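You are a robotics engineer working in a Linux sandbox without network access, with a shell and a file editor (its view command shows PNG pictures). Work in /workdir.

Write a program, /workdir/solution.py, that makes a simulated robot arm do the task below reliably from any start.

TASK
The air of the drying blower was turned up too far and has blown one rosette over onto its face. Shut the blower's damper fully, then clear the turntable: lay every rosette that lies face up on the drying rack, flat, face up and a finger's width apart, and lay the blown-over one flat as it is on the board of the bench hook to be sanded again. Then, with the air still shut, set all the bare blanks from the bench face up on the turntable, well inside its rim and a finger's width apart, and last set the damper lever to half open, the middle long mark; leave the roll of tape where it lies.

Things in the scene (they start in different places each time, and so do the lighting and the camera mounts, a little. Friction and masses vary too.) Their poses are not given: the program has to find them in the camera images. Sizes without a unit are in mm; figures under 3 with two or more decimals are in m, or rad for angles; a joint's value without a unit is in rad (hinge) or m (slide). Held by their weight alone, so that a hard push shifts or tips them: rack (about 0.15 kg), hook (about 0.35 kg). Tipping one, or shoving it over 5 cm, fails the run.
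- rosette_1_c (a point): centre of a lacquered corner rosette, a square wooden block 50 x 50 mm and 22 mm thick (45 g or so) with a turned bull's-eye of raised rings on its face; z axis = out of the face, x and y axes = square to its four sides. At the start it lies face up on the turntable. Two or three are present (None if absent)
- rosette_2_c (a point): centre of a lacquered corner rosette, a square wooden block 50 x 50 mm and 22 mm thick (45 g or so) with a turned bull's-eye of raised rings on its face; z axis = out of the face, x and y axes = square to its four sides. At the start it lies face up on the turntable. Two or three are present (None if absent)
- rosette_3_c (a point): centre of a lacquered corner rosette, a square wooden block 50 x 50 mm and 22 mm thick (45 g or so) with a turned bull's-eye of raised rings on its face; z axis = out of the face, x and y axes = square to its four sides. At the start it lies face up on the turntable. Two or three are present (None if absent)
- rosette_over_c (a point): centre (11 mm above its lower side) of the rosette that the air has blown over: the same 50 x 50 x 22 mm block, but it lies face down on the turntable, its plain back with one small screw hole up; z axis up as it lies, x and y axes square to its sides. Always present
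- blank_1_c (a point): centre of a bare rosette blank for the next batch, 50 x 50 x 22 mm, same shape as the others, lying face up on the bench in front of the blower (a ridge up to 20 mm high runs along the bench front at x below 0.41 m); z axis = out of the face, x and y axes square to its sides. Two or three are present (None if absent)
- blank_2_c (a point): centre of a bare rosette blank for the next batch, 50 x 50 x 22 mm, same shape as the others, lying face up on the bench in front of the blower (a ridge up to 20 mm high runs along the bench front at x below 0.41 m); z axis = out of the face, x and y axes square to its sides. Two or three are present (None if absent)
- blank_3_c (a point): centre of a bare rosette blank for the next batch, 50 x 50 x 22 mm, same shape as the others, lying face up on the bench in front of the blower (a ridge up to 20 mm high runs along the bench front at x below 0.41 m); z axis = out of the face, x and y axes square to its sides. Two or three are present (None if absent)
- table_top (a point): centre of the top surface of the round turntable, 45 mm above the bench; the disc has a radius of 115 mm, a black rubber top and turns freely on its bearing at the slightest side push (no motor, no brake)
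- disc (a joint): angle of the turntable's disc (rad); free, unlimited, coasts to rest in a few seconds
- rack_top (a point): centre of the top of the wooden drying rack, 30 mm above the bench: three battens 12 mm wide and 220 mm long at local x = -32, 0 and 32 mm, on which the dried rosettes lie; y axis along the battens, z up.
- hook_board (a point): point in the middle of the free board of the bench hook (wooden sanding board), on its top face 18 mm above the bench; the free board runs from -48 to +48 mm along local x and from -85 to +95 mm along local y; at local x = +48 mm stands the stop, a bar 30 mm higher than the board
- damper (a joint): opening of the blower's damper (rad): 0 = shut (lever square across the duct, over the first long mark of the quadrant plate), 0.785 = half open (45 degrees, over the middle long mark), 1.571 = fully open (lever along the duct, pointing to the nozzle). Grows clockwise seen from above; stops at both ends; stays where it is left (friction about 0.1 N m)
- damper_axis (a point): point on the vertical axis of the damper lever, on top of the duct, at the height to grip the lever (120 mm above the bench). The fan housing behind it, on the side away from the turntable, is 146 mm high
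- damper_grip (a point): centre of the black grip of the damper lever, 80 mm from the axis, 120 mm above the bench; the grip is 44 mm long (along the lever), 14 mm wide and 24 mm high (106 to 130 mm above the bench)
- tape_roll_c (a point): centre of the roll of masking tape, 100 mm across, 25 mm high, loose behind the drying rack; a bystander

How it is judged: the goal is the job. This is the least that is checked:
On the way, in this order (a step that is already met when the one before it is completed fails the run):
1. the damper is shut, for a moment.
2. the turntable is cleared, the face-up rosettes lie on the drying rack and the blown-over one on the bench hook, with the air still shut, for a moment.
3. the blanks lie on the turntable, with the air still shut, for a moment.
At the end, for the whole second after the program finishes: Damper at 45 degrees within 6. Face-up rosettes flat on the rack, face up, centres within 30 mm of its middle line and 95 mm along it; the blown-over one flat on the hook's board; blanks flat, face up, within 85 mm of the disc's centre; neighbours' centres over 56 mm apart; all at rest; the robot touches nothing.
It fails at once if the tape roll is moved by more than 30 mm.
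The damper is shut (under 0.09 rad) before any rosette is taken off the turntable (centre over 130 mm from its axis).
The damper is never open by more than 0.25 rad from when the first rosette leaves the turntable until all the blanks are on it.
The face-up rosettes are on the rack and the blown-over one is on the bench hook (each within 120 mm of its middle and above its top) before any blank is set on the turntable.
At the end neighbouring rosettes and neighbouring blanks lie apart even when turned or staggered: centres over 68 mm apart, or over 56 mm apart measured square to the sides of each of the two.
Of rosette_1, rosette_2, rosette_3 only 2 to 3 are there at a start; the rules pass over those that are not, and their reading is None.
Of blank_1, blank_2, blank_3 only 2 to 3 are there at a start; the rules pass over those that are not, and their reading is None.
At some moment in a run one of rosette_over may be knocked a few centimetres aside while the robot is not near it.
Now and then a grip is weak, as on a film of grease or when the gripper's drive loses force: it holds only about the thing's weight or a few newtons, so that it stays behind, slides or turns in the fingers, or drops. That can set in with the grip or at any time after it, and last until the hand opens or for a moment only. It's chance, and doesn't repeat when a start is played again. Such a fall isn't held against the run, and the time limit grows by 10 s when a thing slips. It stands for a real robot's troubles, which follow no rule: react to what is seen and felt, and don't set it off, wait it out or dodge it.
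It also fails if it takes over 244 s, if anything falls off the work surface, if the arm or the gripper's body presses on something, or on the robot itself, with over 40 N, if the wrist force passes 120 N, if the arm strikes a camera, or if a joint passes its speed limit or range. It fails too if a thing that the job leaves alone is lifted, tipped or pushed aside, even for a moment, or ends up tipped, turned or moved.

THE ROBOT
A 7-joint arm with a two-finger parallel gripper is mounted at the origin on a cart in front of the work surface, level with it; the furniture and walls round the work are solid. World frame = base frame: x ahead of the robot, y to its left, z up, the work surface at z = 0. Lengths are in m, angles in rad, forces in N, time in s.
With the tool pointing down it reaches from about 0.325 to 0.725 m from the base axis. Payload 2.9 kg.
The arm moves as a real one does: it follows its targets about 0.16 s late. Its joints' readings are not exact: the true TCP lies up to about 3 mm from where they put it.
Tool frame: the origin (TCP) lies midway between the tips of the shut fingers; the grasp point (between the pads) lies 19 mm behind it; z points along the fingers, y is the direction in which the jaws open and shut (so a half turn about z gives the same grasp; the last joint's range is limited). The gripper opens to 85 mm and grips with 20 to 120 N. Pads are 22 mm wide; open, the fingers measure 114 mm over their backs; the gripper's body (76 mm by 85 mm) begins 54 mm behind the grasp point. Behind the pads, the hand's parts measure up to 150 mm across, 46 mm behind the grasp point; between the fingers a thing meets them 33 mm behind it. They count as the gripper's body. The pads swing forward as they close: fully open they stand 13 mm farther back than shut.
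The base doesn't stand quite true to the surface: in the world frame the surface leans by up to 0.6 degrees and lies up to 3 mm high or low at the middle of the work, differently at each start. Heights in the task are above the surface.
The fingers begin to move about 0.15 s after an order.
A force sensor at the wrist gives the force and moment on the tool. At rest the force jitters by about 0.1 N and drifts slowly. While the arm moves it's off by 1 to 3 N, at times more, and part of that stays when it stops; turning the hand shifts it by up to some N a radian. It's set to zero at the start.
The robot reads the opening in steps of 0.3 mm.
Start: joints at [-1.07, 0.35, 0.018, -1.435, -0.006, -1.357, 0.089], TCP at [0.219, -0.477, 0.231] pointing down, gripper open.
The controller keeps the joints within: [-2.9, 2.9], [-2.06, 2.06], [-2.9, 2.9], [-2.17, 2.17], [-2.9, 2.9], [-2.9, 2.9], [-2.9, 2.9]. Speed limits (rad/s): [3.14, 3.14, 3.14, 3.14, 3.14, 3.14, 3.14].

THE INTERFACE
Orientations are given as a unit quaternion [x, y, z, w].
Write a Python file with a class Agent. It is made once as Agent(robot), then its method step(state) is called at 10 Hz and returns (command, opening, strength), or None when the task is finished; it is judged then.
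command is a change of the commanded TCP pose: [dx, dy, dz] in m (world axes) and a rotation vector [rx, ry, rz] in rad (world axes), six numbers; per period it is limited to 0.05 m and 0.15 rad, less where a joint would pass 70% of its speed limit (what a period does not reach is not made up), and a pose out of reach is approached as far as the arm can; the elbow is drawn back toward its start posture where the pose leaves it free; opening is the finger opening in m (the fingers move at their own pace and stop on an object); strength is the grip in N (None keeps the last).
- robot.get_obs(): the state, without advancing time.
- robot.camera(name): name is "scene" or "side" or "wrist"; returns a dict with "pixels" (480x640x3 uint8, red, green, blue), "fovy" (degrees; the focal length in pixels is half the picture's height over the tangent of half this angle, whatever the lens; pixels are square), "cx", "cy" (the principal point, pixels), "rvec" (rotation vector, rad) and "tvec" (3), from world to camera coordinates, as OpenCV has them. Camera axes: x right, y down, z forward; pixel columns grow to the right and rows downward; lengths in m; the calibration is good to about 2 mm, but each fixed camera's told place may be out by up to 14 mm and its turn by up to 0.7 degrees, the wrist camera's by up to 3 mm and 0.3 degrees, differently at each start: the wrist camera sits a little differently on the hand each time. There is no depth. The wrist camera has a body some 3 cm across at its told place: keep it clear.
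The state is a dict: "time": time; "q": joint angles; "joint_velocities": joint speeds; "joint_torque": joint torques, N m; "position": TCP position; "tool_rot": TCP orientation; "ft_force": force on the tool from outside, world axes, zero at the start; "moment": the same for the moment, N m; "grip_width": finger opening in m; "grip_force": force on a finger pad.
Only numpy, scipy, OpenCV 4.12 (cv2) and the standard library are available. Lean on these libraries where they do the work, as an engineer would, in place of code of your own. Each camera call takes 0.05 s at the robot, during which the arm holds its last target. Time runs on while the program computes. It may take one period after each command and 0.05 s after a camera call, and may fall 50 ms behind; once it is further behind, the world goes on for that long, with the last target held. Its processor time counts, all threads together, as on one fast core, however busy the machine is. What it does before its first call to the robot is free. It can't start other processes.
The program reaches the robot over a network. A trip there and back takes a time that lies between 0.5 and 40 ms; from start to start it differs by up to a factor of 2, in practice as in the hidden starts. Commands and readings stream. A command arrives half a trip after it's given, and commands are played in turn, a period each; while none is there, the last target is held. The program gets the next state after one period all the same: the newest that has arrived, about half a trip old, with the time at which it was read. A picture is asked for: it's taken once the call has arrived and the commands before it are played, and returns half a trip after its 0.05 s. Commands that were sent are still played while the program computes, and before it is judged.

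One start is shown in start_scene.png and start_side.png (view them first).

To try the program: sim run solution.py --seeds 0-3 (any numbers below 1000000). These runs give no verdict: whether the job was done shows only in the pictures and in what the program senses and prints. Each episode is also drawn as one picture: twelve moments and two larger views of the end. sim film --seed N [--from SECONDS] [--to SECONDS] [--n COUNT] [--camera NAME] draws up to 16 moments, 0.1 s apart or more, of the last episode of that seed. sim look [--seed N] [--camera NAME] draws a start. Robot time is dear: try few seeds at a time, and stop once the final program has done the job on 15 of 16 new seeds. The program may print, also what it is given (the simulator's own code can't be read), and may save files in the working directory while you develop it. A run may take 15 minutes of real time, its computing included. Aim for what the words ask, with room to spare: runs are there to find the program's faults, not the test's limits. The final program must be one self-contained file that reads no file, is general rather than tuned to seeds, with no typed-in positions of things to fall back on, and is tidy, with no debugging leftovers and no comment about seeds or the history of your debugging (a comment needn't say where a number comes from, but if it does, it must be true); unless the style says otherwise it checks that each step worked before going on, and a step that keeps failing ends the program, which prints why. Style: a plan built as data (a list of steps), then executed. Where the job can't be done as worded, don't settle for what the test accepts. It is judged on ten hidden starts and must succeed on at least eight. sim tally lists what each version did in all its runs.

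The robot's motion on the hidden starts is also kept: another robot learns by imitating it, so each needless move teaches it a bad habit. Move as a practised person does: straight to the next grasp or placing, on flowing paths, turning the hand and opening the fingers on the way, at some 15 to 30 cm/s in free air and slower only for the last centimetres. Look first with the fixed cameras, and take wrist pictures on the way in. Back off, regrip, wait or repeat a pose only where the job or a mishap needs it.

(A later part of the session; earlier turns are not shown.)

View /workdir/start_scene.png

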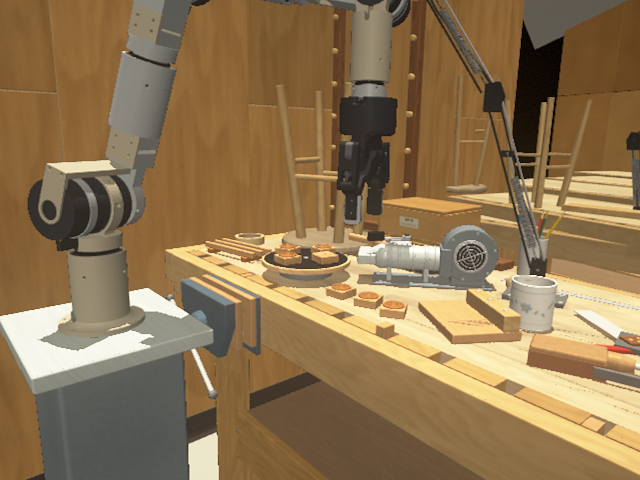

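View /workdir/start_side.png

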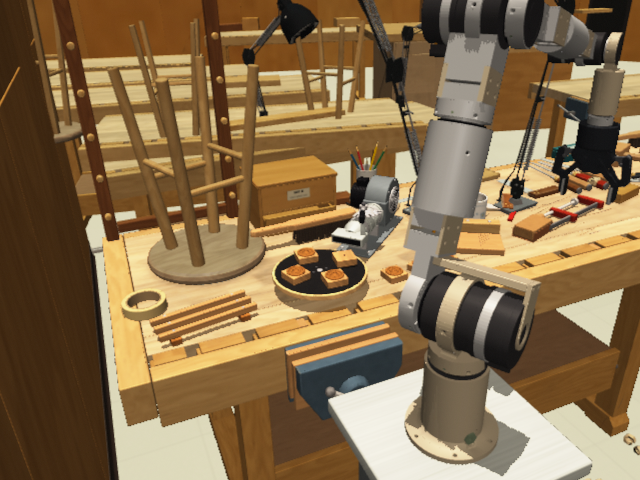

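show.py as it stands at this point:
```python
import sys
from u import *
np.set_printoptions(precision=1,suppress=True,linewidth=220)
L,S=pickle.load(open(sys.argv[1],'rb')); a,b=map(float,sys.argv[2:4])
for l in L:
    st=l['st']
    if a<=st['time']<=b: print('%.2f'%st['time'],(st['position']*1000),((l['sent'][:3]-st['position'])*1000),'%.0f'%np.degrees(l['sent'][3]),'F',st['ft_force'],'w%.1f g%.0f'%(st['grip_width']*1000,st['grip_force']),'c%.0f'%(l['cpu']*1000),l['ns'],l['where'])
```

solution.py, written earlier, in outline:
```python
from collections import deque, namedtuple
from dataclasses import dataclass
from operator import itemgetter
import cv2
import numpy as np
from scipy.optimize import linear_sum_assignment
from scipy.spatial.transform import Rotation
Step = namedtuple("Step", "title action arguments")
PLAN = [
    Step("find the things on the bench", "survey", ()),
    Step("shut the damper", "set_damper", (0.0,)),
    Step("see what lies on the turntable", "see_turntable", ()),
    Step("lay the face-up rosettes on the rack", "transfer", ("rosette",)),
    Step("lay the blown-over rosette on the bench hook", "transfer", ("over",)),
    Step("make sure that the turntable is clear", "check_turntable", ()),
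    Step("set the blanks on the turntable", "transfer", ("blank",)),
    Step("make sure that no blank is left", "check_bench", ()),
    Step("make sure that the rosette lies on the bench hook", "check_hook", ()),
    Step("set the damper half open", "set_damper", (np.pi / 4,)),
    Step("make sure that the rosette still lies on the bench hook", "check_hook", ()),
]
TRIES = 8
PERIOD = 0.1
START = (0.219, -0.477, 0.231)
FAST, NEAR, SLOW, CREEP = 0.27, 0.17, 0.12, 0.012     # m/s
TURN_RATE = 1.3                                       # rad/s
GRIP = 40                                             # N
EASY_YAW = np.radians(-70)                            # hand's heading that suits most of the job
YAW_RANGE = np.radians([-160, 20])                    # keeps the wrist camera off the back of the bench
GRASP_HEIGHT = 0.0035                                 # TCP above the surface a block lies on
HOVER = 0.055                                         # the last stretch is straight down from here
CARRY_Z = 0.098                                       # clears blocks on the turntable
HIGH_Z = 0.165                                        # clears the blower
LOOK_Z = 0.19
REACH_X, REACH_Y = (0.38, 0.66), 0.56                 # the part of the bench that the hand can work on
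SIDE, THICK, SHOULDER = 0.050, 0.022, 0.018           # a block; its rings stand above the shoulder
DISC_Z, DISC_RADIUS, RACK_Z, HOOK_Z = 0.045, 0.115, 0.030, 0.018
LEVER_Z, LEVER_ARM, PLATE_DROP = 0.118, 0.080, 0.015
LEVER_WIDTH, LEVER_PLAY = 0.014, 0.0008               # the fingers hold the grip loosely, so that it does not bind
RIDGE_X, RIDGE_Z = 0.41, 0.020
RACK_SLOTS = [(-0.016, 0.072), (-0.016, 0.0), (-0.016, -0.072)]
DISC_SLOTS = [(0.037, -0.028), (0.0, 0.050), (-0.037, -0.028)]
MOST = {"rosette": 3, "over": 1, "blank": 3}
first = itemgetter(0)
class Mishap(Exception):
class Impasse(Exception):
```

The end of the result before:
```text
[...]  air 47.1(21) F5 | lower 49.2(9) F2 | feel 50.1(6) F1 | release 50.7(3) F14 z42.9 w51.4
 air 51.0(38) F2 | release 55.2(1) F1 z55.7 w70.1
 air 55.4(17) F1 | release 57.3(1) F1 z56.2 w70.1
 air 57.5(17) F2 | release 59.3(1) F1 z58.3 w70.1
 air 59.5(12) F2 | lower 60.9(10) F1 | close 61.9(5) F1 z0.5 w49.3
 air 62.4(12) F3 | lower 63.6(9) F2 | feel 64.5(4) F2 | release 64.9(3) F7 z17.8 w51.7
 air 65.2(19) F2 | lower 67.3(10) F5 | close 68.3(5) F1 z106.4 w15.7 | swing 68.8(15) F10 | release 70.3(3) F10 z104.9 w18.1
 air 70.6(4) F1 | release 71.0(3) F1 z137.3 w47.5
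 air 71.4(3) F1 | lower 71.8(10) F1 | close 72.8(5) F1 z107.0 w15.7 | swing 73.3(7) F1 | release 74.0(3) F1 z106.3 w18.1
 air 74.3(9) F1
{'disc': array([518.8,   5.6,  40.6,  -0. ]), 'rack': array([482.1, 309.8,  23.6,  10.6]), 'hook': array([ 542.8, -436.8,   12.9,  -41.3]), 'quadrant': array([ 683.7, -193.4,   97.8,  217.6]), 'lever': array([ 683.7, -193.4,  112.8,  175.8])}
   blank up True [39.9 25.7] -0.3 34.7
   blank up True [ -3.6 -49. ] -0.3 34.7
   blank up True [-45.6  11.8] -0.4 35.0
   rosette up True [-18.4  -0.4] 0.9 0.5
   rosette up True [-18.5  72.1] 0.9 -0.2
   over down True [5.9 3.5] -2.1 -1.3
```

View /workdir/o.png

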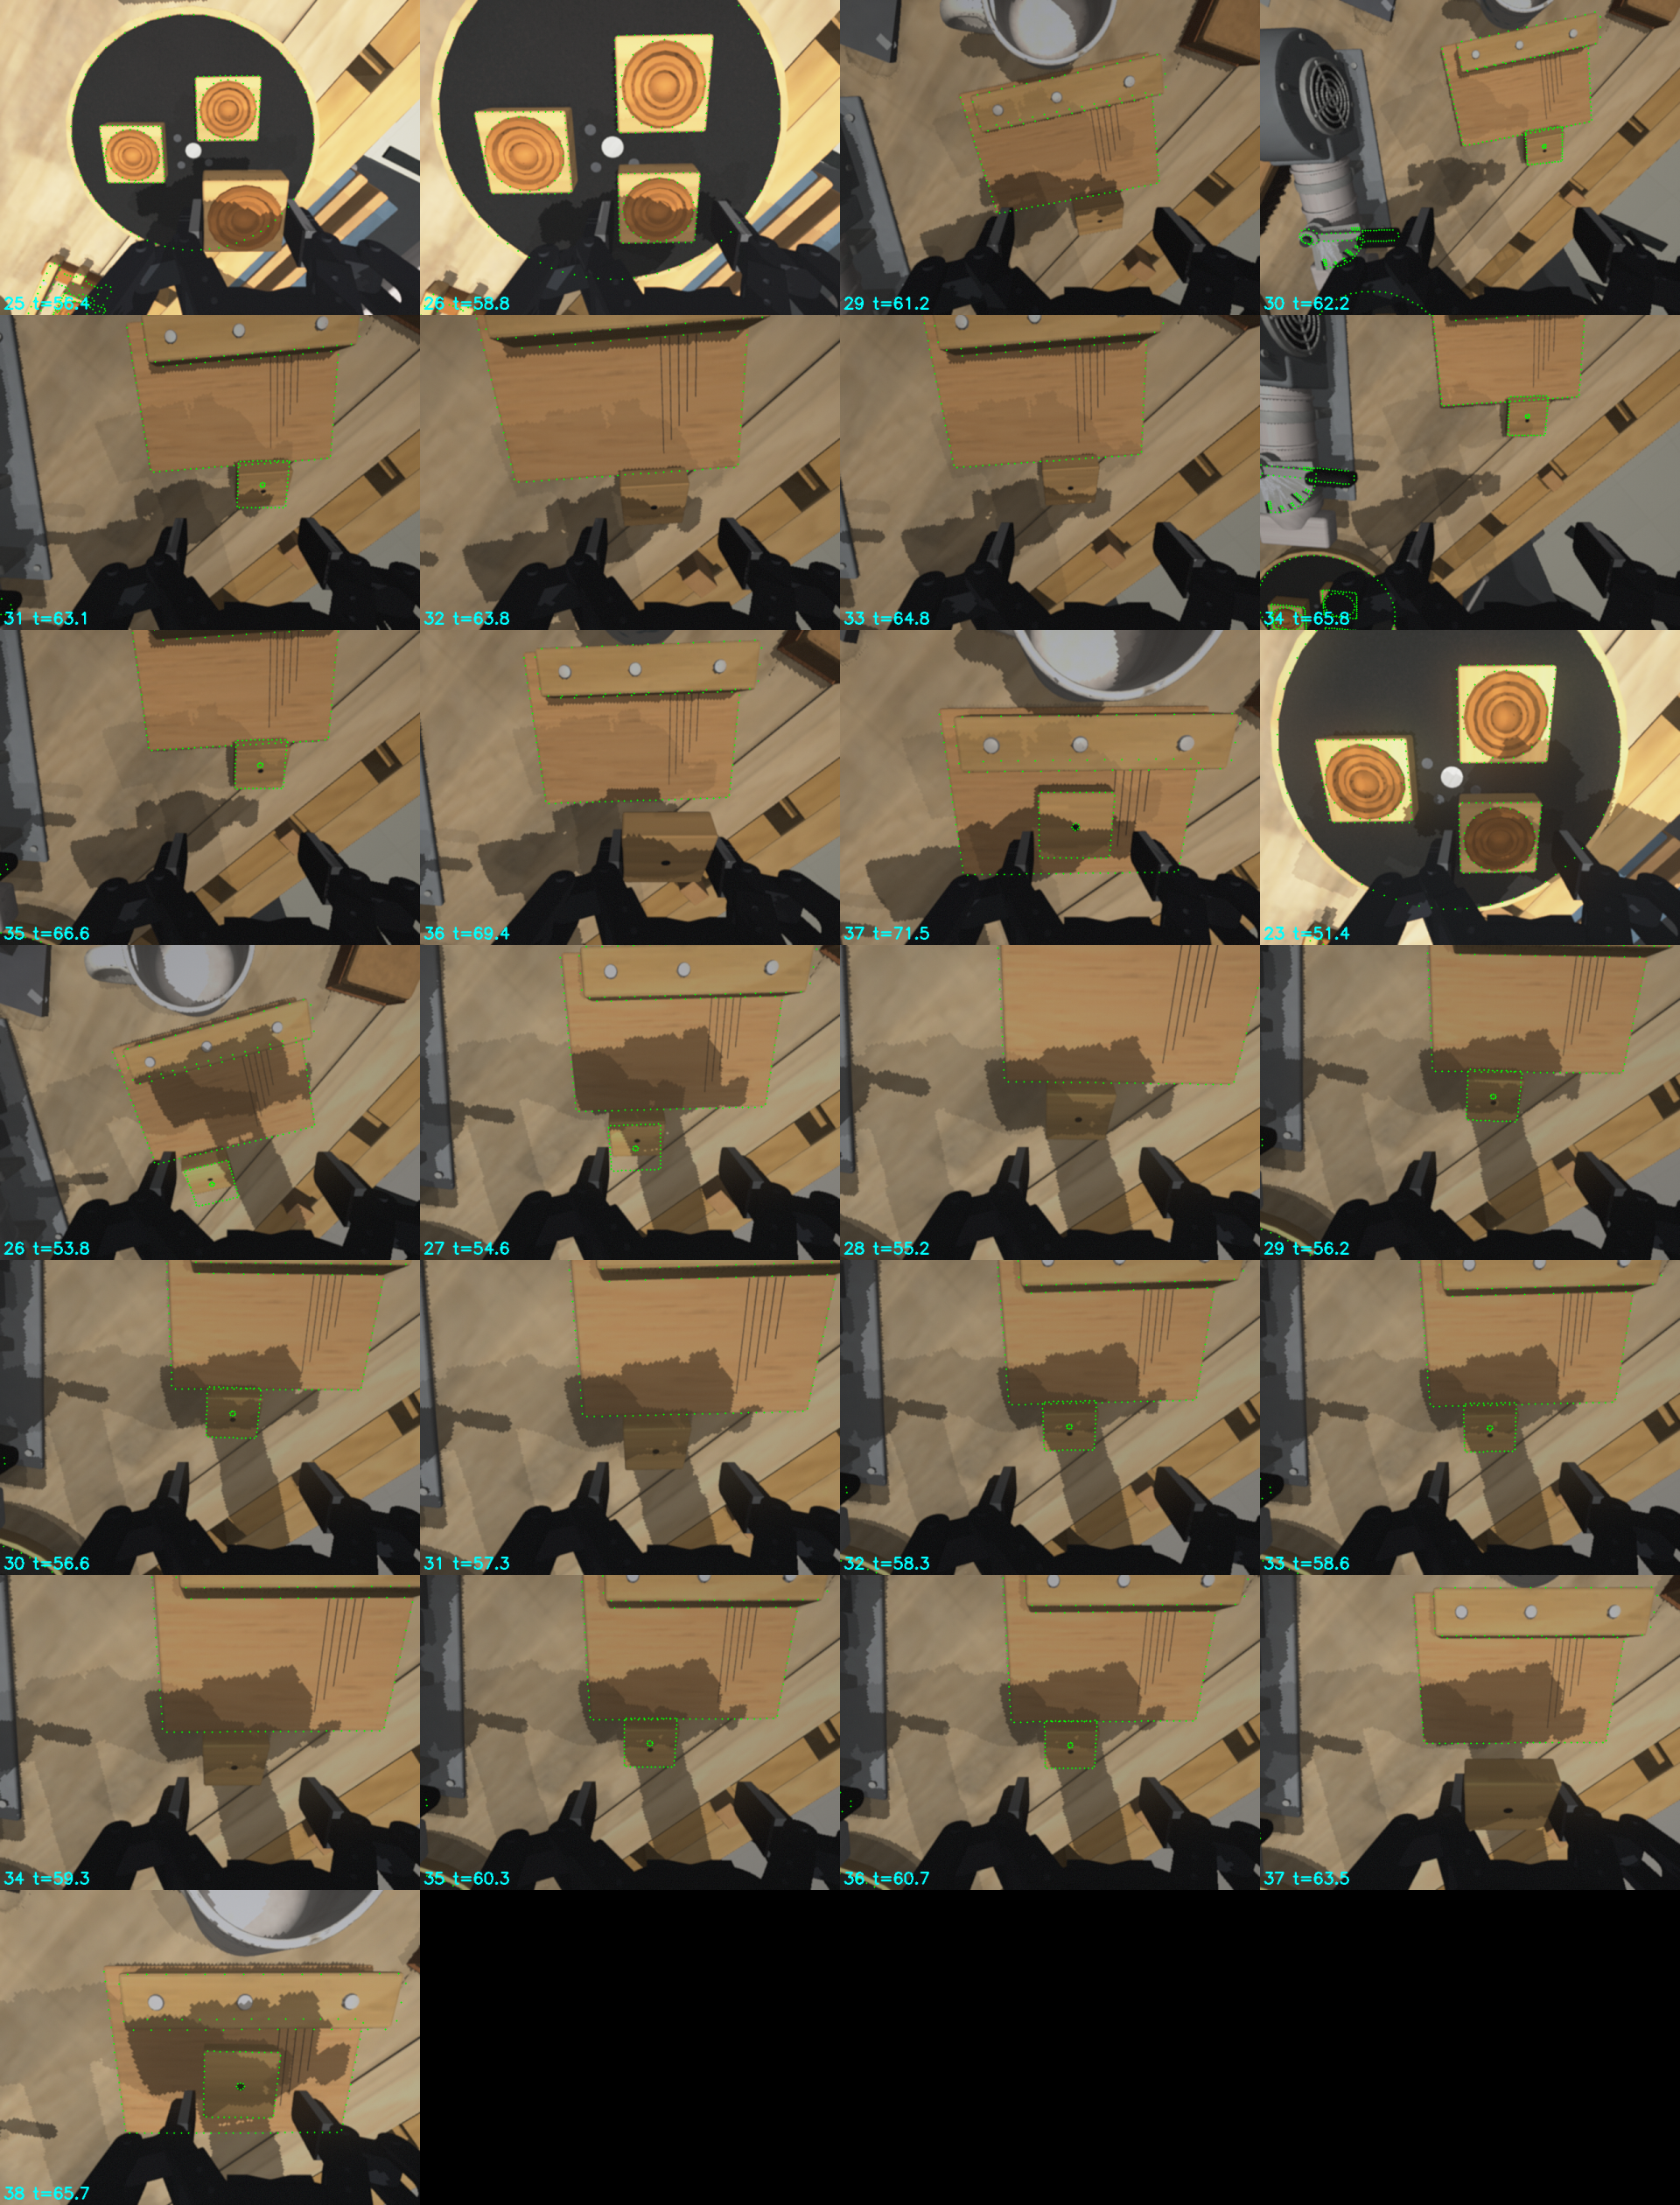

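```bash
cd /workdir && cat u.py; cat > t13.py <<'E'
from u import *
from solution import *
import glob
np.set_printoptions(precision=1,suppress=True,linewidth=250)
rows=[]
for f in sorted(glob.glob('runs/*.pkl')+glob.glob('runs1/*.pkl')):
    L,S=pickle.load(open(f,'rb'))
    for k in range(8,len(L)):
        l=L[k]
        if l['ns']>L[k-1]['ns'] and 'place/rise' in L[k-1]['where'] and L[k-1]['op']>0:
            c=S[L[k-1]['ns']]; v=View(c)
            r=next(m for m in L[k::-1] if 'release' in m['where'] and m is not l)
            goal=r['aim'].copy(); goal[2]-=0.003
            b=[b for b in L[k-1]['blocks'] if b[4]][0]; face=b[1]
            n=len(find_blocks(v,goal,0.02,[Box(goal,0.015)],0.35))
            out=[]
            for faint in(.15,.07):
                s,p=search(v,BLOCK[face],goal,0.012,fan(goal[3],15,3),0.0015,faint); out+=[s,search(v,RINGS,p,0,[0],0.0015,faint)[0]]
            image,_=v.from_above(goal[:3]+(0,0,.019),0.04,0.002); w=image[...,1]+image[...,2]
            core, ring = kernels(0.002, 0.017, 0.025, 0.030)
            con=(cv2.erode(cv2.blur(w,(3,3)),core)-mean_over(w,ring))[16:25,16:25].max()
            rows.append((f,round(c['t'],1),b[0],n,np.round(out,2).tolist(),round(float(con),2),np.exp(image[20,14,0]).round(),(p-goal)*[1e3,1e3,1e3,57.3]))
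for r in sorted(rows,key=lambda r:(r[2],r[4][0])): print(*r)
E
python3 t13.py; python3 show.py runs/2270070.pkl 66 75
```

```text
import numpy as np, cv2, pickle, glob
from scipy.spatial.transform import Rotation as R
def K(c):
    f=240/np.tan(np.radians(c['fovy'])/2); return np.array([[f,0,c['cx']],[0,f,c['cy']],[0,0,1]])
def proj(c,P):
    P=np.asarray(P,float); X=P@R.from_rotvec(c['rvec']).as_matrix().T+c['tvec']; x=X@K(c).T; return x[...,:2]/x[...,2:]
def ortho(c,z,x0=.25,x1=.85,y0=-.6,y1=.6,res=.001):
    xs=np.arange(x1,x0,-res); ys=np.arange(y1,y0,-res)
    X,Y=np.meshgrid(xs,ys,indexing='ij'); p=proj(c,np.stack([X,Y,X*0+z],-1)).astype(np.float32)
    return cv2.remap(c['pixels'],p[...,0],p[...,1],cv2.INTER_CUBIC)
def save(n,im): cv2.imwrite(n,im[...,::-1])
def grid(im,x1=.85,y1=.6,res=.001):
    im=im.copy()
    for x in np.arange(0,1,.1):
        r=int(round((x1-x)/res)); cv2.line(im,(0,r),(15,r),(0,255,0)); cv2.putText(im,'%.1f'%x,(15,r),0,.4,(0,255,0))
    for y in np.arange(-1,1,.1):
        r=int(round((y1-y)/res)); cv2.line(im,(r,0),(r,15),(0,255,0)); cv2.putText(im,'%.1f'%y,(r,25),0,.4,(0,255,0))
    return im
runs/2272189.pkl 53.0 blank 1 [0.82, 0.64, 0.9, 0.69] 1.22 71.0 [-6.   1.5  0.   0. ]
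runs/2271778.pkl 48.8 blank 1 [0.85, 0.71, 0.92, 0.72] 1.19 101.0 [-1.5 -1.5  0.   0. ]
runs/2271778.pkl 55.5 blank 1 [0.86, 0.7, 0.92, 0.69] 1.27 145.0 [ 0. -3.  0.  0.]
runs/2272189.pkl 37.4 blank 1 [0.86, 0.87, 0.91, 0.9] 1.35 67.0 [-3. -3.  0.  0.]
runs/2269673.pkl 43.9 blank 1 [0.88, 0.83, 0.91, 0.85] 1.57 81.0 [0. 0. 0. 0.]
runs/2272189.pkl 45.2 blank 1 [0.89, 0.84, 0.94, 0.89] 1.35 66.0 [-4.5 -1.5  0.   0. ]
runs1/2252996.pkl 44.0 blank 1 [0.89, 0.73, 0.92, 0.75] 1.39 70.0 [-3.  -1.5  0.   0. ]
runs/2270070.pkl 44.0 blank 1 [0.9, 0.81, 0.95, 0.87] 1.2 68.0 [-1.5 -1.5  0.   0. ]
runs/2271908.pkl 46.6 blank 1 [0.9, 0.87, 0.93, 0.9] 1.57 88.0 [-3.   1.5  0.   0. ]
runs/2271908.pkl 53.5 blank 1 [0.9, 0.87, 0.94, 0.89] 1.71 102.0 [-1.5  0.   0.   0. ]
runs/2270070.pkl 37.2 blank 1 [0.91, 0.86, 0.94, 0.89] 1.24 67.0 [-1.5 -3.   0.   0. ]
runs/2270070.pkl 51.4 blank 1 [0.91, 0.84, 0.95, 0.89] 1.18 72.0 [-1.5 -3.   0.   0. ]
runs/2271131.pkl 38.3 blank 1 [0.91, 0.74, 0.95, 0.75] 1.14 86.0 [ 0.  -1.5  0.   0. ]
runs1/2253525.pkl 56.6 blank 1 [0.91, 0.77, 0.94, 0.77] 1.49 87.0 [-1.5  3.   0.   0. ]
runs1/2254929.pkl 52.3 blank 1 [0.91, 0.89, 0.95, 0.91] 1.44 113.0 [-1.5  1.5  0.   0. ]
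runs1/2254929.pkl 58.9 blank 1 [0.91, 0.78, 0.94, 0.79] 1.55 139.0 [-1.5  1.5  0.   0. ]
runs/2269673.pkl 50.6 blank 1 [0.92, 0.87, 0.94, 0.88] 1.52 80.0 [ 0.  -1.5  0.   0. ]
runs/2271131.pkl 45.6 blank 1 [0.92, 0.73, 0.95, 0.74] 1.11 90.0 [ 0.  -1.5  0.   0. ]
runs1/2253347.pkl 45.2 blank 1 [0.92, 0.85, 0.94, 0.87] 1.47 110.0 [-1.5  0.   0.   0. ]
runs1/2254779.pkl 48.7 blank 1 [0.92, 0.85, 0.94, 0.87] 1.57 79.0 [-3.  -1.5  0.   0. ]
runs1/2254791.pkl 51.3 blank 1 [0.92, 0.78, 0.94, 0.81] 1.44 71.0 [0.  1.5 0.  0. ]
runs1/2254929.pkl 45.5 blank 1 [0.92, 0.77, 0.95, 0.77] 1.51 137.0 [0. 3. 0. 0.]
runs1/2252996.pkl 50.7 blank 1 [0.93, 0.76, 0.95, 0.77] 1.31 75.0 [-3. -3.  0.  0.]
runs1/2254779.pkl 38.2 blank 1 [0.93, 0.82, 0.96, 0.85] 1.6 73.0 [-3.  -1.5  0.   0. ]
runs1/2254791.pkl 58.9 blank 1 [0.93, 0.77, 0.95, 0.77] 1.44 71.0 [0. 0. 0. 0.]
runs/2270240.pkl 44.6 blank 1 [0.94, 0.78, 0.97, 0.79] 1.54 83.0 [-1.5 -1.5  0.   0. ]
runs/2271908.pkl 38.4 blank 1 [0.94, 0.86, 0.96, 0.86] 1.75 97.0 [-1.5  0.   0.   0. ]
runs1/2253347.pkl 59.8 blank 1 [0.94, 0.88, 0.96, 0.89] 1.65 79.0 [-1.5 -1.5  0.   0. ]
runs1/2253525.pkl 49.3 blank 1 [0.94, 0.78, 0.96, 0.76] 1.67 99.0 [-1.5  1.5  0.   0. ]
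runs/2270240.pkl 51.2 blank 1 [0.95, 0.85, 0.97, 0.87] 1.56 85.0 [-1.5 -1.5  0.   0. ]
runs/2270240.pkl 58.8 blank 1 [0.95, 0.78, 0.97, 0.77] 1.53 85.0 [-1.5 -1.5  0.   0. ]
runs1/2253347.pkl 51.9 blank 1 [0.95, 0.86, 0.98, 0.88] 1.45 100.0 [-1.5  0.   0.   0. ]
runs1/2252747.pkl 41.1 over 0 [0.27, 0.02, 0.34, 0.11] -0.02 127.0 [ 1.5 10.5  0.  -3. ]
runs1/2252747.pkl 46.8 over 0 [0.27, 0.07, 0.36, 0.13] 0.15 108.0 [-1.5  7.5  0.  -3. ]
runs1/2252747.pkl 35.5 over 0 [0.3, 0.13, 0.4, 0.14] 0.21 94.0 [-1.5 12.   0.   0. ]
runs1/2254787.pkl 42.6 over 0 [0.31, 0.03, 0.38, 0.05] -0.1 89.0 [-12.   0.   0.   0.]
runs1/2252747.pkl 29.8 over 0 [0.37, 0.05, 0.44, 0.03] -0.02 79.0 [ 3.  10.5  0.   0. ]
runs1/2254787.pkl 36.9 over 1 [0.4, 0.16, 0.51, 0.18] 0.41 52.0 [4.5 7.5 0.  0. ]
runs/2271778.pkl 42.3 over 1 [0.48, 0.05, 0.64, 0.07] -0.12 134.0 [ 1.5 -1.5  0.   0. ]
runs1/2254779.pkl 31.7 over 1 [0.5, 0.07, 0.65, 0.02] -0.56 86.0 [ 3.  -4.5  0.   0. ]
runs/2271908.pkl 31.9 over 1 [0.51, 0.07, 0.63, 0.09] -0.75 77.0 [-1.5 -1.5  0.   0. ]
runs/2272189.pkl 61.2 over 1 [0.51, 0.02, 0.68, 0.04] -0.6 75.0 [-1.5 -6.   0.   0. ]
runs/2270240.pkl 71.5 over 1 [0.52, 0.09, 0.65, 0.12] -0.52 70.0 [ 4.5 -4.5  0.   0. ]
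runs/2272189.pkl 30.8 over 1 [0.53, -0.01, 0.68, -0.03] -0.55 76.0 [-1.5 -3.   0.   0. ]
runs1/2253347.pkl 38.1 over 1 [0.53, 0.0, 0.63, -0.04] -0.64 125.0 [-1.5 -1.5  0.   0. ]
runs1/2253347.pkl 68.5 over 1 [0.54, -0.02, 0.64, -0.03] -0.7 78.0 [-1.5 -1.5  0.   0. ]
runs1/2252996.pkl 37.6 over 1 [0.55, 0.08, 0.69, 0.11] -0.61 69.0 [ 0.  -4.5  0.   0. ]
runs/2270070.pkl 65.7 over 1 [0.61, 0.19, 0.76, 0.26] -0.22 79.0 [ 3.  -4.5  0.   0. ]
runs/2271131.pkl 54.4 over 1 [0.61, 0.03, 0.76, 0.05] -0.21 75.0 [ 0.  -1.5  0.   0. ]
runs/2269673.pkl 37.2 over 1 [0.62, 0.06, 0.75, 0.09] -0.72 73.0 [ 1.5 -1.5  0.   0. ]
runs/2270240.pkl 38.1 over 1 [0.63, -0.01, 0.78, 0.01] -0.65 73.0 [ 0.  -1.5  0.   0. ]
runs/2271131.pkl 31.4 over 1 [0.64, 0.03, 0.79, 0.04] -0.2 75.0 [1.5 0.  0.  0. ]
runs1/2254791.pkl 44.5 over 1 [0.67, -0.07, 0.81, -0.13] -0.78 70.0 [0. 0. 0. 0.]
runs/2270070.pkl 30.4 over 1 [0.69, 0.05, 0.82, 0.08] -0.25 78.0 [-1.5 -3.   0.   0. ]
runs1/2253525.pkl 42.4 over 1 [0.69, 0.04, 0.82, 0.06] -0.52 86.0 [-4.5  0.   0.   0. ]
runs1/2254929.pkl 34.9 over 1 [0.69, 0.0, 0.81, 0.02] -0.5 120.0 [-3.  0.  0.  0.]
runs/2270459.pkl 69.8 rosette 1 [0.48, 0.37, 0.57, 0.41] 0.71 91.0 [  4.5 -10.5   0.    0. ]
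runs/2270459.pkl 76.1 rosette 0 [0.51, 0.27, 0.59, 0.41] 0.7 90.0 [  4.5 -12.    0.    3. ]
runs/2270459.pkl 50.5 rosette 0 [0.61, 0.8, 0.72, 0.87] 0.34 49.0 [-1.5  3.   0.   0. ]
runs/2270459.pkl 43.0 rosette 0 [0.64, 0.77, 0.75, 0.84] 0.42 48.0 [-1.5  3.   0.   0. ]
runs/2270459.pkl 16.3 rosette 0 [0.66, 0.8, 0.78, 0.88] 0.39 50.0 [-1.5  0.   0.   0. ]
runs/2270459.pkl 34.9 rosette 0 [0.66, 0.68, 0.76, 0.78] 0.46 49.0 [-1.5  0.   0.   0. ]
runs/2271778.pkl 16.1 rosette 1 [0.66, 0.7, 0.8, 0.75] 0.58 92.0 [-1.5 -1.5  0.   0. ]
runs/2270459.pkl 27.6 rosette 0 [0.67, 0.78, 0.77, 0.87] 0.37 49.0 [-1.5  0.   0.   0. ]
runs/2269673.pkl 22.2 rosette 1 [0.69, 0.73, 0.76, 0.74] 0.89 56.0 [ 0.  -1.5  0.   0. ]
runs/2269673.pkl 29.0 rosette 1 [0.69, 0.83, 0.76, 0.85] 0.88 53.0 [ 0.  -1.5  0.   0. ]
runs1/2252996.pkl 15.6 rosette 1 [0.69, 0.88, 0.77, 0.91] 0.61 49.0 [-3.  -1.5  0.   0. ]
runs/2270459.pkl 56.2 rosette 1 [0.7, 0.79, 0.79, 0.86] 0.46 49.0 [ 0.  -1.5  0.   0. ]
runs/2270459.pkl 62.5 rosette 1 [0.7, 0.8, 0.79, 0.87] 0.49 47.0 [-1.5  1.5  0.   0. ]
runs/2271908.pkl 16.0 rosette 1 [0.7, 0.77, 0.78, 0.78] 0.89 59.0 [-1.5 -3.   0.  -3. ]
runs/2269673.pkl 15.5 rosette 1 [0.71, 0.75, 0.79, 0.73] 0.79 55.0 [-1.5 -1.5  0.   0. ]
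runs/2270240.pkl 16.0 rosette 1 [0.72, 0.74, 0.8, 0.75] 0.67 58.0 [-1.5 -1.5  0.   0. ]
runs/2271778.pkl 34.5 rosette 1 [0.73, 0.7, 0.82, 0.75] 0.65 84.0 [-1.5 -3.   0.   0. ]
runs/2272189.pkl 23.1 rosette 1 [0.73, 0.71, 0.81, 0.73] 0.79 51.0 [-3.  0.  0.  0.]
runs1/2254787.pkl 30.3 rosette 1 [0.73, 0.89, 0.81, 0.76] 0.91 60.0 [ 0. -3.  0.  0.]
runs/2272189.pkl 15.5 rosette 1 [0.74, 0.71, 0.84, 0.75] 0.63 49.0 [-4.5  0.   0.   0. ]
runs1/2253525.pkl 20.2 rosette 1 [0.74, 0.74, 0.88, 0.75] 0.63 88.0 [-3.  3.  0.  0.]
runs1/2252747.pkl 15.4 rosette 1 [0.75, 0.71, 0.85, 0.72] 0.77 58.0 [1.5 0.  0.  0. ]
runs1/2252996.pkl 22.7 rosette 1 [0.75, 0.86, 0.81, 0.84] 0.78 49.0 [-3. -3.  0.  0.]
runs1/2254787.pkl 16.1 rosette 1 [0.75, 0.85, 0.83, 0.89] 0.72 60.0 [ 0.  -1.5  0.   0. ]
runs1/2253347.pkl 16.1 rosette 1 [0.76, 0.83, 0.84, 0.86] 0.76 59.0 [-1.5 -1.5  0.   0. ]
runs1/2254779.pkl 16.2 rosette 1 [0.76, 0.82, 0.84, 0.86] 0.75 55.0 [-3.  -1.5  0.   0. ]
runs1/2254787.pkl 23.1 rosette 1 [0.76, 0.86, 0.83, 0.89] 1.0 66.0 [ 0.  -1.5  0.   0. ]
runs/2270240.pkl 23.2 rosette 1 [0.77, 0.74, 0.81, 0.74] 0.9 57.0 [-1.5 -1.5  0.   0. ]
runs1/2252747.pkl 22.7 rosette 1 [0.78, 0.73, 0.84, 0.74] 0.85 61.0 [1.5 0.  0.  0. ]
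runs1/2254791.pkl 30.5 rosette 1 [0.78, 0.67, 0.83, 0.72] 0.85 46.0 [ 1.5 -3.   0.   0. ]
runs/2270240.pkl 30.4 rosette 1 [0.79, 0.75, 0.82, 0.77] 0.8 54.0 [-1.5 -3.   0.   0. ]
runs/2270070.pkl 15.4 rosette 1 [0.8, 0.73, 0.87, 0.75] 0.63 58.0 [-3.  -1.5  0.   0. ]
runs/2271131.pkl 16.1 rosette 1 [0.8, 0.81, 0.88, 0.86] 0.55 59.0 [0. 0. 0. 0.]
runs/2271908.pkl 24.1 rosette 1 [0.8, 0.88, 0.85, 0.9] 1.11 61.0 [-1.5  1.5  0.   0. ]
runs1/2253347.pkl 30.6 rosette 1 [0.8, 0.81, 0.86, 0.85] 0.9 94.0 [-1.5 -1.5  0.   0. ]
runs1/2254779.pkl 24.1 rosette 1 [0.8, 0.71, 0.86, 0.72] 0.94 57.0 [-1.5 -1.5  0.   0. ]
runs/2271778.pkl 27.3 rosette 1 [0.81, 0.71, 0.9, 0.75] 0.67 94.0 [-1.5 -1.5  0.   0. ]
runs1/2253347.pkl 23.6 rosette 1 [0.81, 0.85, 0.86, 0.89] 0.94 83.0 [-1.5 -1.5  0.   0. ]
runs1/2253525.pkl 27.0 rosette 1 [0.81, 0.7, 0.88, 0.74] 0.91 76.0 [ 0.  -1.5  0.   0. ]
runs1/2254791.pkl 24.3 rosette 1 [0.81, 0.75, 0.88, 0.76] 0.59 47.0 [-1.5  1.5  0.   0. ]
runs/2270070.pkl 22.6 rosette 1 [0.82, 0.74, 0.87, 0.75] 0.7 60.0 [-3.  -1.5  0.   0. ]
runs/2271131.pkl 23.5 rosette 1 [0.82, 0.75, 0.87, 0.76] 0.67 59.0 [ 0.  -1.5  0.   0. ]
runs1/2253525.pkl 34.1 rosette 1 [0.82, 0.88, 0.86, 0.91] 0.83 82.0 [-1.5 -1.5  0.   0. ]
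runs1/2254791.pkl 36.9 rosette 1 [0.82, 0.84, 0.87, 0.85] 0.76 45.0 [0. 0. 0. 0.]
runs1/2254929.pkl 15.9 rosette 1 [0.83, 0.76, 0.9, 0.77] 0.98 91.0 [-1.5  0.   0.   0. ]
runs1/2252996.pkl 29.5 rosette 1 [0.84, 0.82, 0.89, 0.86] 0.7 44.0 [-3.  -1.5  0.   0. ]
runs1/2254929.pkl 22.7 rosette 1 [0.84, 0.88, 0.89, 0.92] 1.23 81.0 [0. 0. 0. 0.]
66.02 [ 548.7 -433.4   70.5] [ 6.7 15.2 33.1] -33 F [-0.1 -0.2 -0.9] w59.7 g0 c0 39 carry_out/set_damper/approach/travel/follow
66.12 [ 549.2 -431.7   83.3] [11.  26.2 28.1] -27 F [ 0.8  1.  -0.4] w45.7 g0 c0 39 carry_out/set_damper/approach/travel/follow
66.22 [ 549.7 -428.3   95.1] [16.1 37.4 23.1] -20 F [-0.3  0.7 -1.2] w45.1 g0 c0 39 carry_out/set_damper/approach/travel/follow
66.32 [ 552.1 -423.9  106.8] [19.3 47.4 21.4] -13 F [ 0.4 -1.5  0.3] w45.1 g0 c0 39 carry_out/set_damper/approach/travel/follow
66.42 [ 558.6 -411.3  116.1] [18.4 49.3 24.7] -5 F [ 0.1 -0.5 -0.3] w45.1 g0 c0 39 carry_out/set_damper/approach/travel/follow
66.52 [ 565.8 -395.1  124.6] [16.8 47.6 27.1] 2 F [ 0.3  0.4 -1.6] w45.1 g0 c0 39 carry_out/set_damper/approach/travel/follow
66.62 [ 572.6 -379.2  135.3] [15.5 46.2 25.5] 9 F [ 0.1 -0.1 -1.1] w45.1 g0 c0 39 carry_out/set_damper/approach/travel/follow
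66.72 [ 579.3 -363.2  146.5] [14.3 44.7 18.5] 16 F [ 0.2  0.5 -1.1] w45.1 g0 c0 39 carry_out/set_damper/approach/travel/follow
66.82 [ 585.6 -347.7  156.7] [13.6 43.7  9.2] 23 F [-1.1  0.5 -0.5] w45.1 g0 c0 39 carry_out/set_damper/approach/travel/follow
66.92 [ 590.8 -333.8  164. ] [14.  44.6  3. ] 29 F [ 0.9  0.7 -0.7] w45.1 g0 c0 39 carry_out/set_damper/approach/glide/follow
67.02 [ 596.1 -319.7  167.7] [14.6 45.6 -1. ] 34 F [-0.1  1.   0.1] w45.1 g0 c0 39 carry_out/set_damper/approach/glide/follow
67.12 [ 600.8 -306.4  169.6] [15.2 46.  -5.1] 37 F [0.8 0.7 0.4] w45.1 g0 c40 40 carry_out/set_damper/line_up/glide/follow
67.30 [ 609.1 -283.7  170.5] [ 10.8  33.4 -11.7] 38 F [ 0.4  1.2 -0.3] w45.1 g0 c0 40 carry_out/set_damper/lower/follow
67.40 [ 610.8 -275.3  168.9] [ 11.5  31.2 -18.4] 38 F [ 0.3  0.5 -0.1] w45.1 g0 c0 40 carry_out/set_damper/lower/follow
67.50 [ 614.  -266.2  164.8] [  9.1  24.3 -23.6] 38 F [ 0.9  0.3 -0.4] w45.1 g0 c0 40 carry_out/set_damper/lower/follow
67.60 [ 618.2 -257.   160.4] [  5.   15.2 -28.3] 38 F [ 0.2  0.6 -1.1] w45.1 g0 c0 40 carry_out/set_damper/lower/follow
67.70 [ 622.3 -247.3  153.7] [  0.9   5.5 -29.3] 38 F [ 0.4  0.6 -0.2] w45.1 g0 c0 40 carry_out/set_damper/lower/follow
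67.80 [ 626.3 -236.4  143.1] [ -3.   -5.4 -25.4] 38 F [ 1.1  4.5 -0.5] w45.1 g0 c1 40 carry_out/set_damper/lower/follow
67.90 [ 626.3 -237.5  133.3] [ -3.   -4.3 -20.4] 38 F [ 0.3  0.9 -0.4] w45.1 g0 c0 40 carry_out/set_damper/lower/follow
68.00 [ 622.7 -243.6  124.9] [  0.5   1.8 -15.1] 38 F [-0.5 -1.9 -0.8] w45.1 g0 c0 40 carry_out/set_damper/lower/follow
68.10 [ 621.  -247.1  118.2] [  2.2   5.3 -10.4] 38 F [-0.2  0.2 -0.7] w45.1 g0 c0 40 carry_out/set_damper/lower/follow
68.20 [ 620.5 -248.3  113.5] [ 2.7  6.5 -6.3] 38 F [-0.3 -0.3 -0.8] w45.1 g0 c0 40 carry_out/set_damper/lower/follow
68.30 [ 621.9 -244.7  110.3] [ 1.3  2.9 -3.1] 38 F [ 0.1  0.1 -0.6] w45.1 g0 c0 40 carry_out/set_damper/close
68.40 [ 623.2 -241.6  108.7] [ 0.1 -0.2 -1.5] 38 F [ 0.   0.3 -0.7] w45.1 g0 c0 40 carry_out/set_damper/close
68.50 [ 624.  -238.7  107.8] [-0.8 -3.1 -0.5] 38 F [ 0.1 -0.2 -0.8] w42.5 g0 c0 40 carry_out/set_damper/close
68.60 [ 625.2 -235.1  107. ] [-2.  -6.7  0.2] 38 F [-0.2  0.5 -0.6] w27.9 g0 c0 40 carry_out/set_damper/close
68.70 [ 624.3 -236.8  106.4] [-1.1 -5.   0.8] 38 F [ 0.  -0.1  0.1] w15.7 g0 c0 40 carry_out/set_damper/close
68.80 [ 622.1 -239.8  105.8] [ 0.6 -1.3  1.4] 37 F [-0.2 -0.4 -0.5] w15.7 g0 c0 40 carry_out/set_damper/swing/follow
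68.90 [ 621.2 -241.3  105.8] [0.1 2.5 1.4] 35 F [-0.2  1.4 -1.2] w15.7 g1 c0 40 carry_out/set_damper/swing/follow
69.00 [ 620.9 -241.4  106.3] [-1.9  6.4  0.9] 32 F [-0.3  0.2 -0.3] w15.7 g0 c0 40 carry_out/set_damper/swing/follow
69.10 [ 621.  -241.   106.1] [-5.  11.4  1.1] 27 F [-0.1  0.  -0.3] w15.7 g0 c0 40 carry_out/set_damper/swing/follow
69.20 [ 621.2 -240.3  105.2] [-8.1 17.1  2. ] 22 F [-0.   0.1  0.2] w15.7 g1 c0 40 carry_out/set_damper/swing/follow
69.30 [ 619.2 -237.6  105. ] [-8.6 21.   2.2] 17 F [0.2 1.  3.1] w15.7 g6 c0 40 carry_out/set_damper/swing/follow
69.40 [ 615.5 -232.   105. ] [-6.7 22.2  2.2] 12 F [-0.  -0.6  3.1] w15.7 g4 c0 40 carry_out/set_damper/swing/follow
69.50 [ 612.5 -226.2  105.1] [-4.8 23.4  2.2] 7 F [-1.1  0.6  2.6] w15.7 g5 c0 40 carry_out/set_damper/swing/follow
69.60 [ 609.7 -219.9  105.1] [-2.6 24.2  2.1] 2 F [-2.1  0.2  3.4] w15.7 g6 c0 40 carry_out/set_damper/swing/follow
69.70 [ 607.5 -213.3  105.1] [-0.5 23.7  2.1] -2 F [-2.6 -0.5  3.4] w15.7 g7 c0 40 carry_out/set_damper/swing
69.80 [ 605.8 -206.5  105.1] [ 1.3 21.4  2.1] -6 F [-5.2 -0.1  4.3] w15.7 g7 c0 40 carry_out/set_damper/swing
69.90 [ 604.8 -200.   105. ] [ 2.5 17.5  2.2] -8 F [-6.7  0.1  5.3] w15.7 g8 c0 40 carry_out/set_damper/swing
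70.00 [ 604.4 -194.4  105.1] [ 3.1 12.7  2.1] -8 F [-8.1  0.6  5.5] w15.7 g7 c0 40 carry_out/set_damper/swing
70.10 [ 604.3 -190.3  105.1] [3.2 8.6 2.1] -8 F [-8.   1.4  5.7] w15.7 g7 c0 40 carry_out/set_damper/swing
70.20 [ 604.3 -187.9  105.1] [3.1 6.3 2.2] -8 F [-7.5  1.6  5.3] w15.7 g6 c0 40 carry_out/set_damper/swing
70.30 [ 604.3 -186.9  105.1] [3.1 5.3 2.2] -8 F [-7.7  1.2  5.4] w15.7 g7 c0 40 carry_out/set_damper/release
70.40 [ 604.3 -186.6  105. ] [3.1 5.  2.2] -8 F [-7.3  1.4  5.1] w15.7 g8 c0 40 carry_out/set_damper/release
70.50 [ 605.7 -186.8  104.9] [1.7 5.1 2.3] -8 F [ 0.  -0.1 -0.1] w18.1 g0 c0 40 carry_out/set_damper/release
70.60 [ 607.6 -186.4  104.9] [-0.2  4.7  4. ] -8 F [ 0.2  0.1 -1.1] w32.7 g0 c0 40 carry_out/set_damper/glide/follow
70.70 [ 607.5 -184.6  105.4] [-0.1  3.   8.7] -8 F [ 0.   0.3 -0.9] w44.8 g0 c0 40 carry_out/set_damper/glide/follow
70.80 [ 608.2 -183.   107.1] [-0.8  1.4 15.6] -8 F [ 0.6  0.3 -1.2] w45.1 g0 c0 40 carry_out/set_damper/glide/follow
70.90 [ 607.  -181.9  110. ] [ 0.4  0.3 24.8] -8 F [ 0.7  0.2 -0.7] w45.1 g0 c0 40 carry_out/set_damper/glide/follow
71.00 [ 604.8 -180.6  115. ] [ 2.7 -1.  28.3] -8 F [-0.5  0.4 -0.9] w45.1 g0 c42 41 carry_out/back_off/release
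71.17 [ 607.  -179.6  130.9] [ 0.4 -2.  14.1] -8 F [ 0.2  0.5 -0.5] w45.1 g0 c0 41 carry_out/back_off/release
71.28 [ 607.4 -179.   137.3] [ 0.  -2.6  6. ] -8 F [-0.1  0.3 -0.6] w47.5 g0 c0 41 carry_out/back_off/release
71.38 [ 607.9 -178.7  142.2] [-0.7 -3.3 -2.3] -8 F [ 0.4  0.2 -0.4] w61.8 g0 c0 41 carry_out/set_damper/approach/glide/follow
71.47 [ 608.  -178.6  143.3] [-1.5 -4.9 -1.7] -7 F [-0.1  0.4 -0.7] w65.9 g0 c0 41 carry_out/set_damper/approach/glide/follow
71.58 [ 608.2 -178.7  143.3] [-2.5 -6.6  3.5] -6 F [ 0.1  1.  -0.3] w63.6 g0 c38 42 carry_out/set_damper/line_up/glide/follow
71.76 [ 607.5 -183.3  143.1] [-2.8 -3.8  6.2] -4 F [ 0.3  0.4 -0.7] w45.1 g0 c0 42 carry_out/set_damper/lower/follow
71.86 [ 607.4 -185.1  144.8] [-3.3 -3.3  3. ] -3 F [-0.1  0.4 -0.6] w45.1 g0 c0 42 carry_out/set_damper/lower/follow
71.96 [ 605.8 -186.5  147.1] [-2.  -2.4 -6.6] -3 F [ 0.7  0.4 -0.7] w45.1 g0 c0 42 carry_out/set_damper/lower/follow
72.06 [ 605.3 -188.1  148.3] [ -1.4  -0.7 -17. ] -3 F [ 0.2  0.4 -0.5] w45.1 g0 c0 42 carry_out/set_damper/lower/follow
72.16 [ 604.3 -189.1  146.1] [ -0.5   0.3 -22.4] -3 F [-0.1 -0.3 -0.2] w45.1 g0 c0 42 carry_out/set_damper/lower/follow
72.26 [ 604.3 -189.8  142. ] [ -0.5   0.9 -25. ] -3 F [-0.1  0.5  0.2] w45.1 g0 c0 42 carry_out/set_damper/lower/follow
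72.36 [ 604.4 -189.5  134.4] [ -0.5   0.6 -22.3] -3 F [-0.1  0.2 -1. ] w45.1 g0 c0 42 carry_out/set_damper/lower/follow
72.46 [ 604.1 -189.1  125.7] [ -0.3   0.3 -16.7] -3 F [ 0.7 -0.1 -0.6] w45.1 g0 c0 42 carry_out/set_damper/lower/follow
72.56 [ 604.  -188.8  118.4] [ -0.1  -0.1 -11.3] -3 F [ 0.6  0.2 -0.7] w45.1 g0 c0 42 carry_out/set_damper/lower/follow
72.66 [ 604.  -188.6  113.2] [-0.1 -0.3 -6.7] -3 F [ 0.5  0.3 -1. ] w45.1 g0 c0 42 carry_out/set_damper/lower/follow
72.76 [ 603.8 -188.7  109.8] [ 0.  -0.2 -3.3] -3 F [ 0.1  0.4 -0.5] w45.1 g0 c0 42 carry_out/set_damper/close
72.86 [ 603.6 -189.3  108. ] [ 0.2  0.4 -1.5] -3 F [ 0.1 -0.1 -0.4] w45.1 g0 c0 42 carry_out/set_damper/close
72.96 [ 603.6 -189.6  107.3] [ 0.3  0.7 -0.8] -3 F [ 0.1 -0.  -0.6] w42.5 g0 c0 42 carry_out/set_damper/close
73.06 [ 603.6 -189.3  107. ] [ 0.3  0.5 -0.5] -3 F [ 0.   0.1 -0.6] w27.9 g0 c0 42 carry_out/set_damper/close
73.16 [ 603.6 -188.8  107. ] [ 0.3 -0.1 -0.5] -3 F [-0.   0.3 -0.3] w15.7 g0 c0 42 carry_out/set_damper/close
73.26 [ 603.7 -188.2  106.9] [ 0.2  0.2 -0.5] -4 F [ 0.3  0.3 -0.4] w15.7 g0 c0 42 carry_out/set_damper/swing/follow
73.36 [ 603.6 -188.6  106.9] [ 0.5  2.3 -0.4] -5 F [ 0.   0.8 -0.7] w15.7 g0 c0 42 carry_out/set_damper/swing
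73.46 [ 603.9 -188.4  107. ] [ 0.4  3.9 -0.5] -6 F [ 0.3  0.1 -0.5] w15.7 g0 c0 42 carry_out/set_damper/swing
73.56 [ 603.4 -188.2  106.7] [ 1.1  5.4 -0.2] -7 F [ 0.3  0.4 -0.6] w15.7 g0 c0 42 carry_out/set_damper/swing
73.66 [ 603.4 -187.9  106.8] [ 1.1  5.9 -0.3] -8 F [ 0.1 -0.4 -0.7] w15.7 g0 c0 42 carry_out/set_damper/swing
73.76 [ 603.5 -187.6  106.8] [ 1.   5.7 -0.3] -8 F [ 0.3 -0.6 -0.3] w15.7 g1 c0 42 carry_out/set_damper/swing
73.86 [ 603.5 -187.2  106.8] [ 1.   5.3 -0.3] -8 F [0.9 0.2 0.5] w15.7 g4 c0 42 carry_out/set_damper/swing
73.96 [ 603.6 -185.7  106.8] [ 0.9  3.8 -0.3] -8 F [-0.1 -0.4  0.3] w15.7 g1 c0 42 carry_out/set_damper/release
74.06 [ 603.6 -185.3  106.6] [ 0.9  3.3 -0.2] -8 F [ 0.  -0.9  1.1] w15.7 g1 c0 42 carry_out/set_damper/release
74.16 [ 603.6 -184.1  106.3] [0.9 2.2 0.1] -8 F [ 0.2  0.5 -0.5] w18.1 g0 c0 42 carry_out/set_damper/release
74.26 [ 603.8 -182.7  106.1] [0.7 0.8 2. ] -8 F [ 0.2  0.4 -0.2] w32.7 g0 c0 42 carry_out/set_damper/glide/follow
74.36 [ 604.1 -181.7  106.2] [ 0.4 -0.2  7.2] -8 F [ 0.2 -0.  -0.3] w44.8 g0 c0 42 carry_out/set_damper/glide/follow
74.46 [ 604.4 -180.9  106.1] [ 0.1 -1.  15.8] -8 F [ 0.2 -0.1 -0.3] w45.1 g0 c0 42 carry_out/set_damper/glide/follow
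74.56 [ 602.7 -179.5  106. ] [ 1.8 -2.4 27.9] -8 F [ 0.1 -0.  -0.8] w45.1 g0 c0 42 carry_out/set_damper/glide/follow
74.66 [ 602.1 -178.6  111. ] [ 2.4 -3.3 35. ] -8 F [-0.1  0.3 -1.3] w45.1 g0 c69 44 
74.92 [ 604.3 -180.   131.8] [ 0.3 -2.  22.8] -8 F [-0.2  0.3 -0.6] w45.1 g0 c0 44
```

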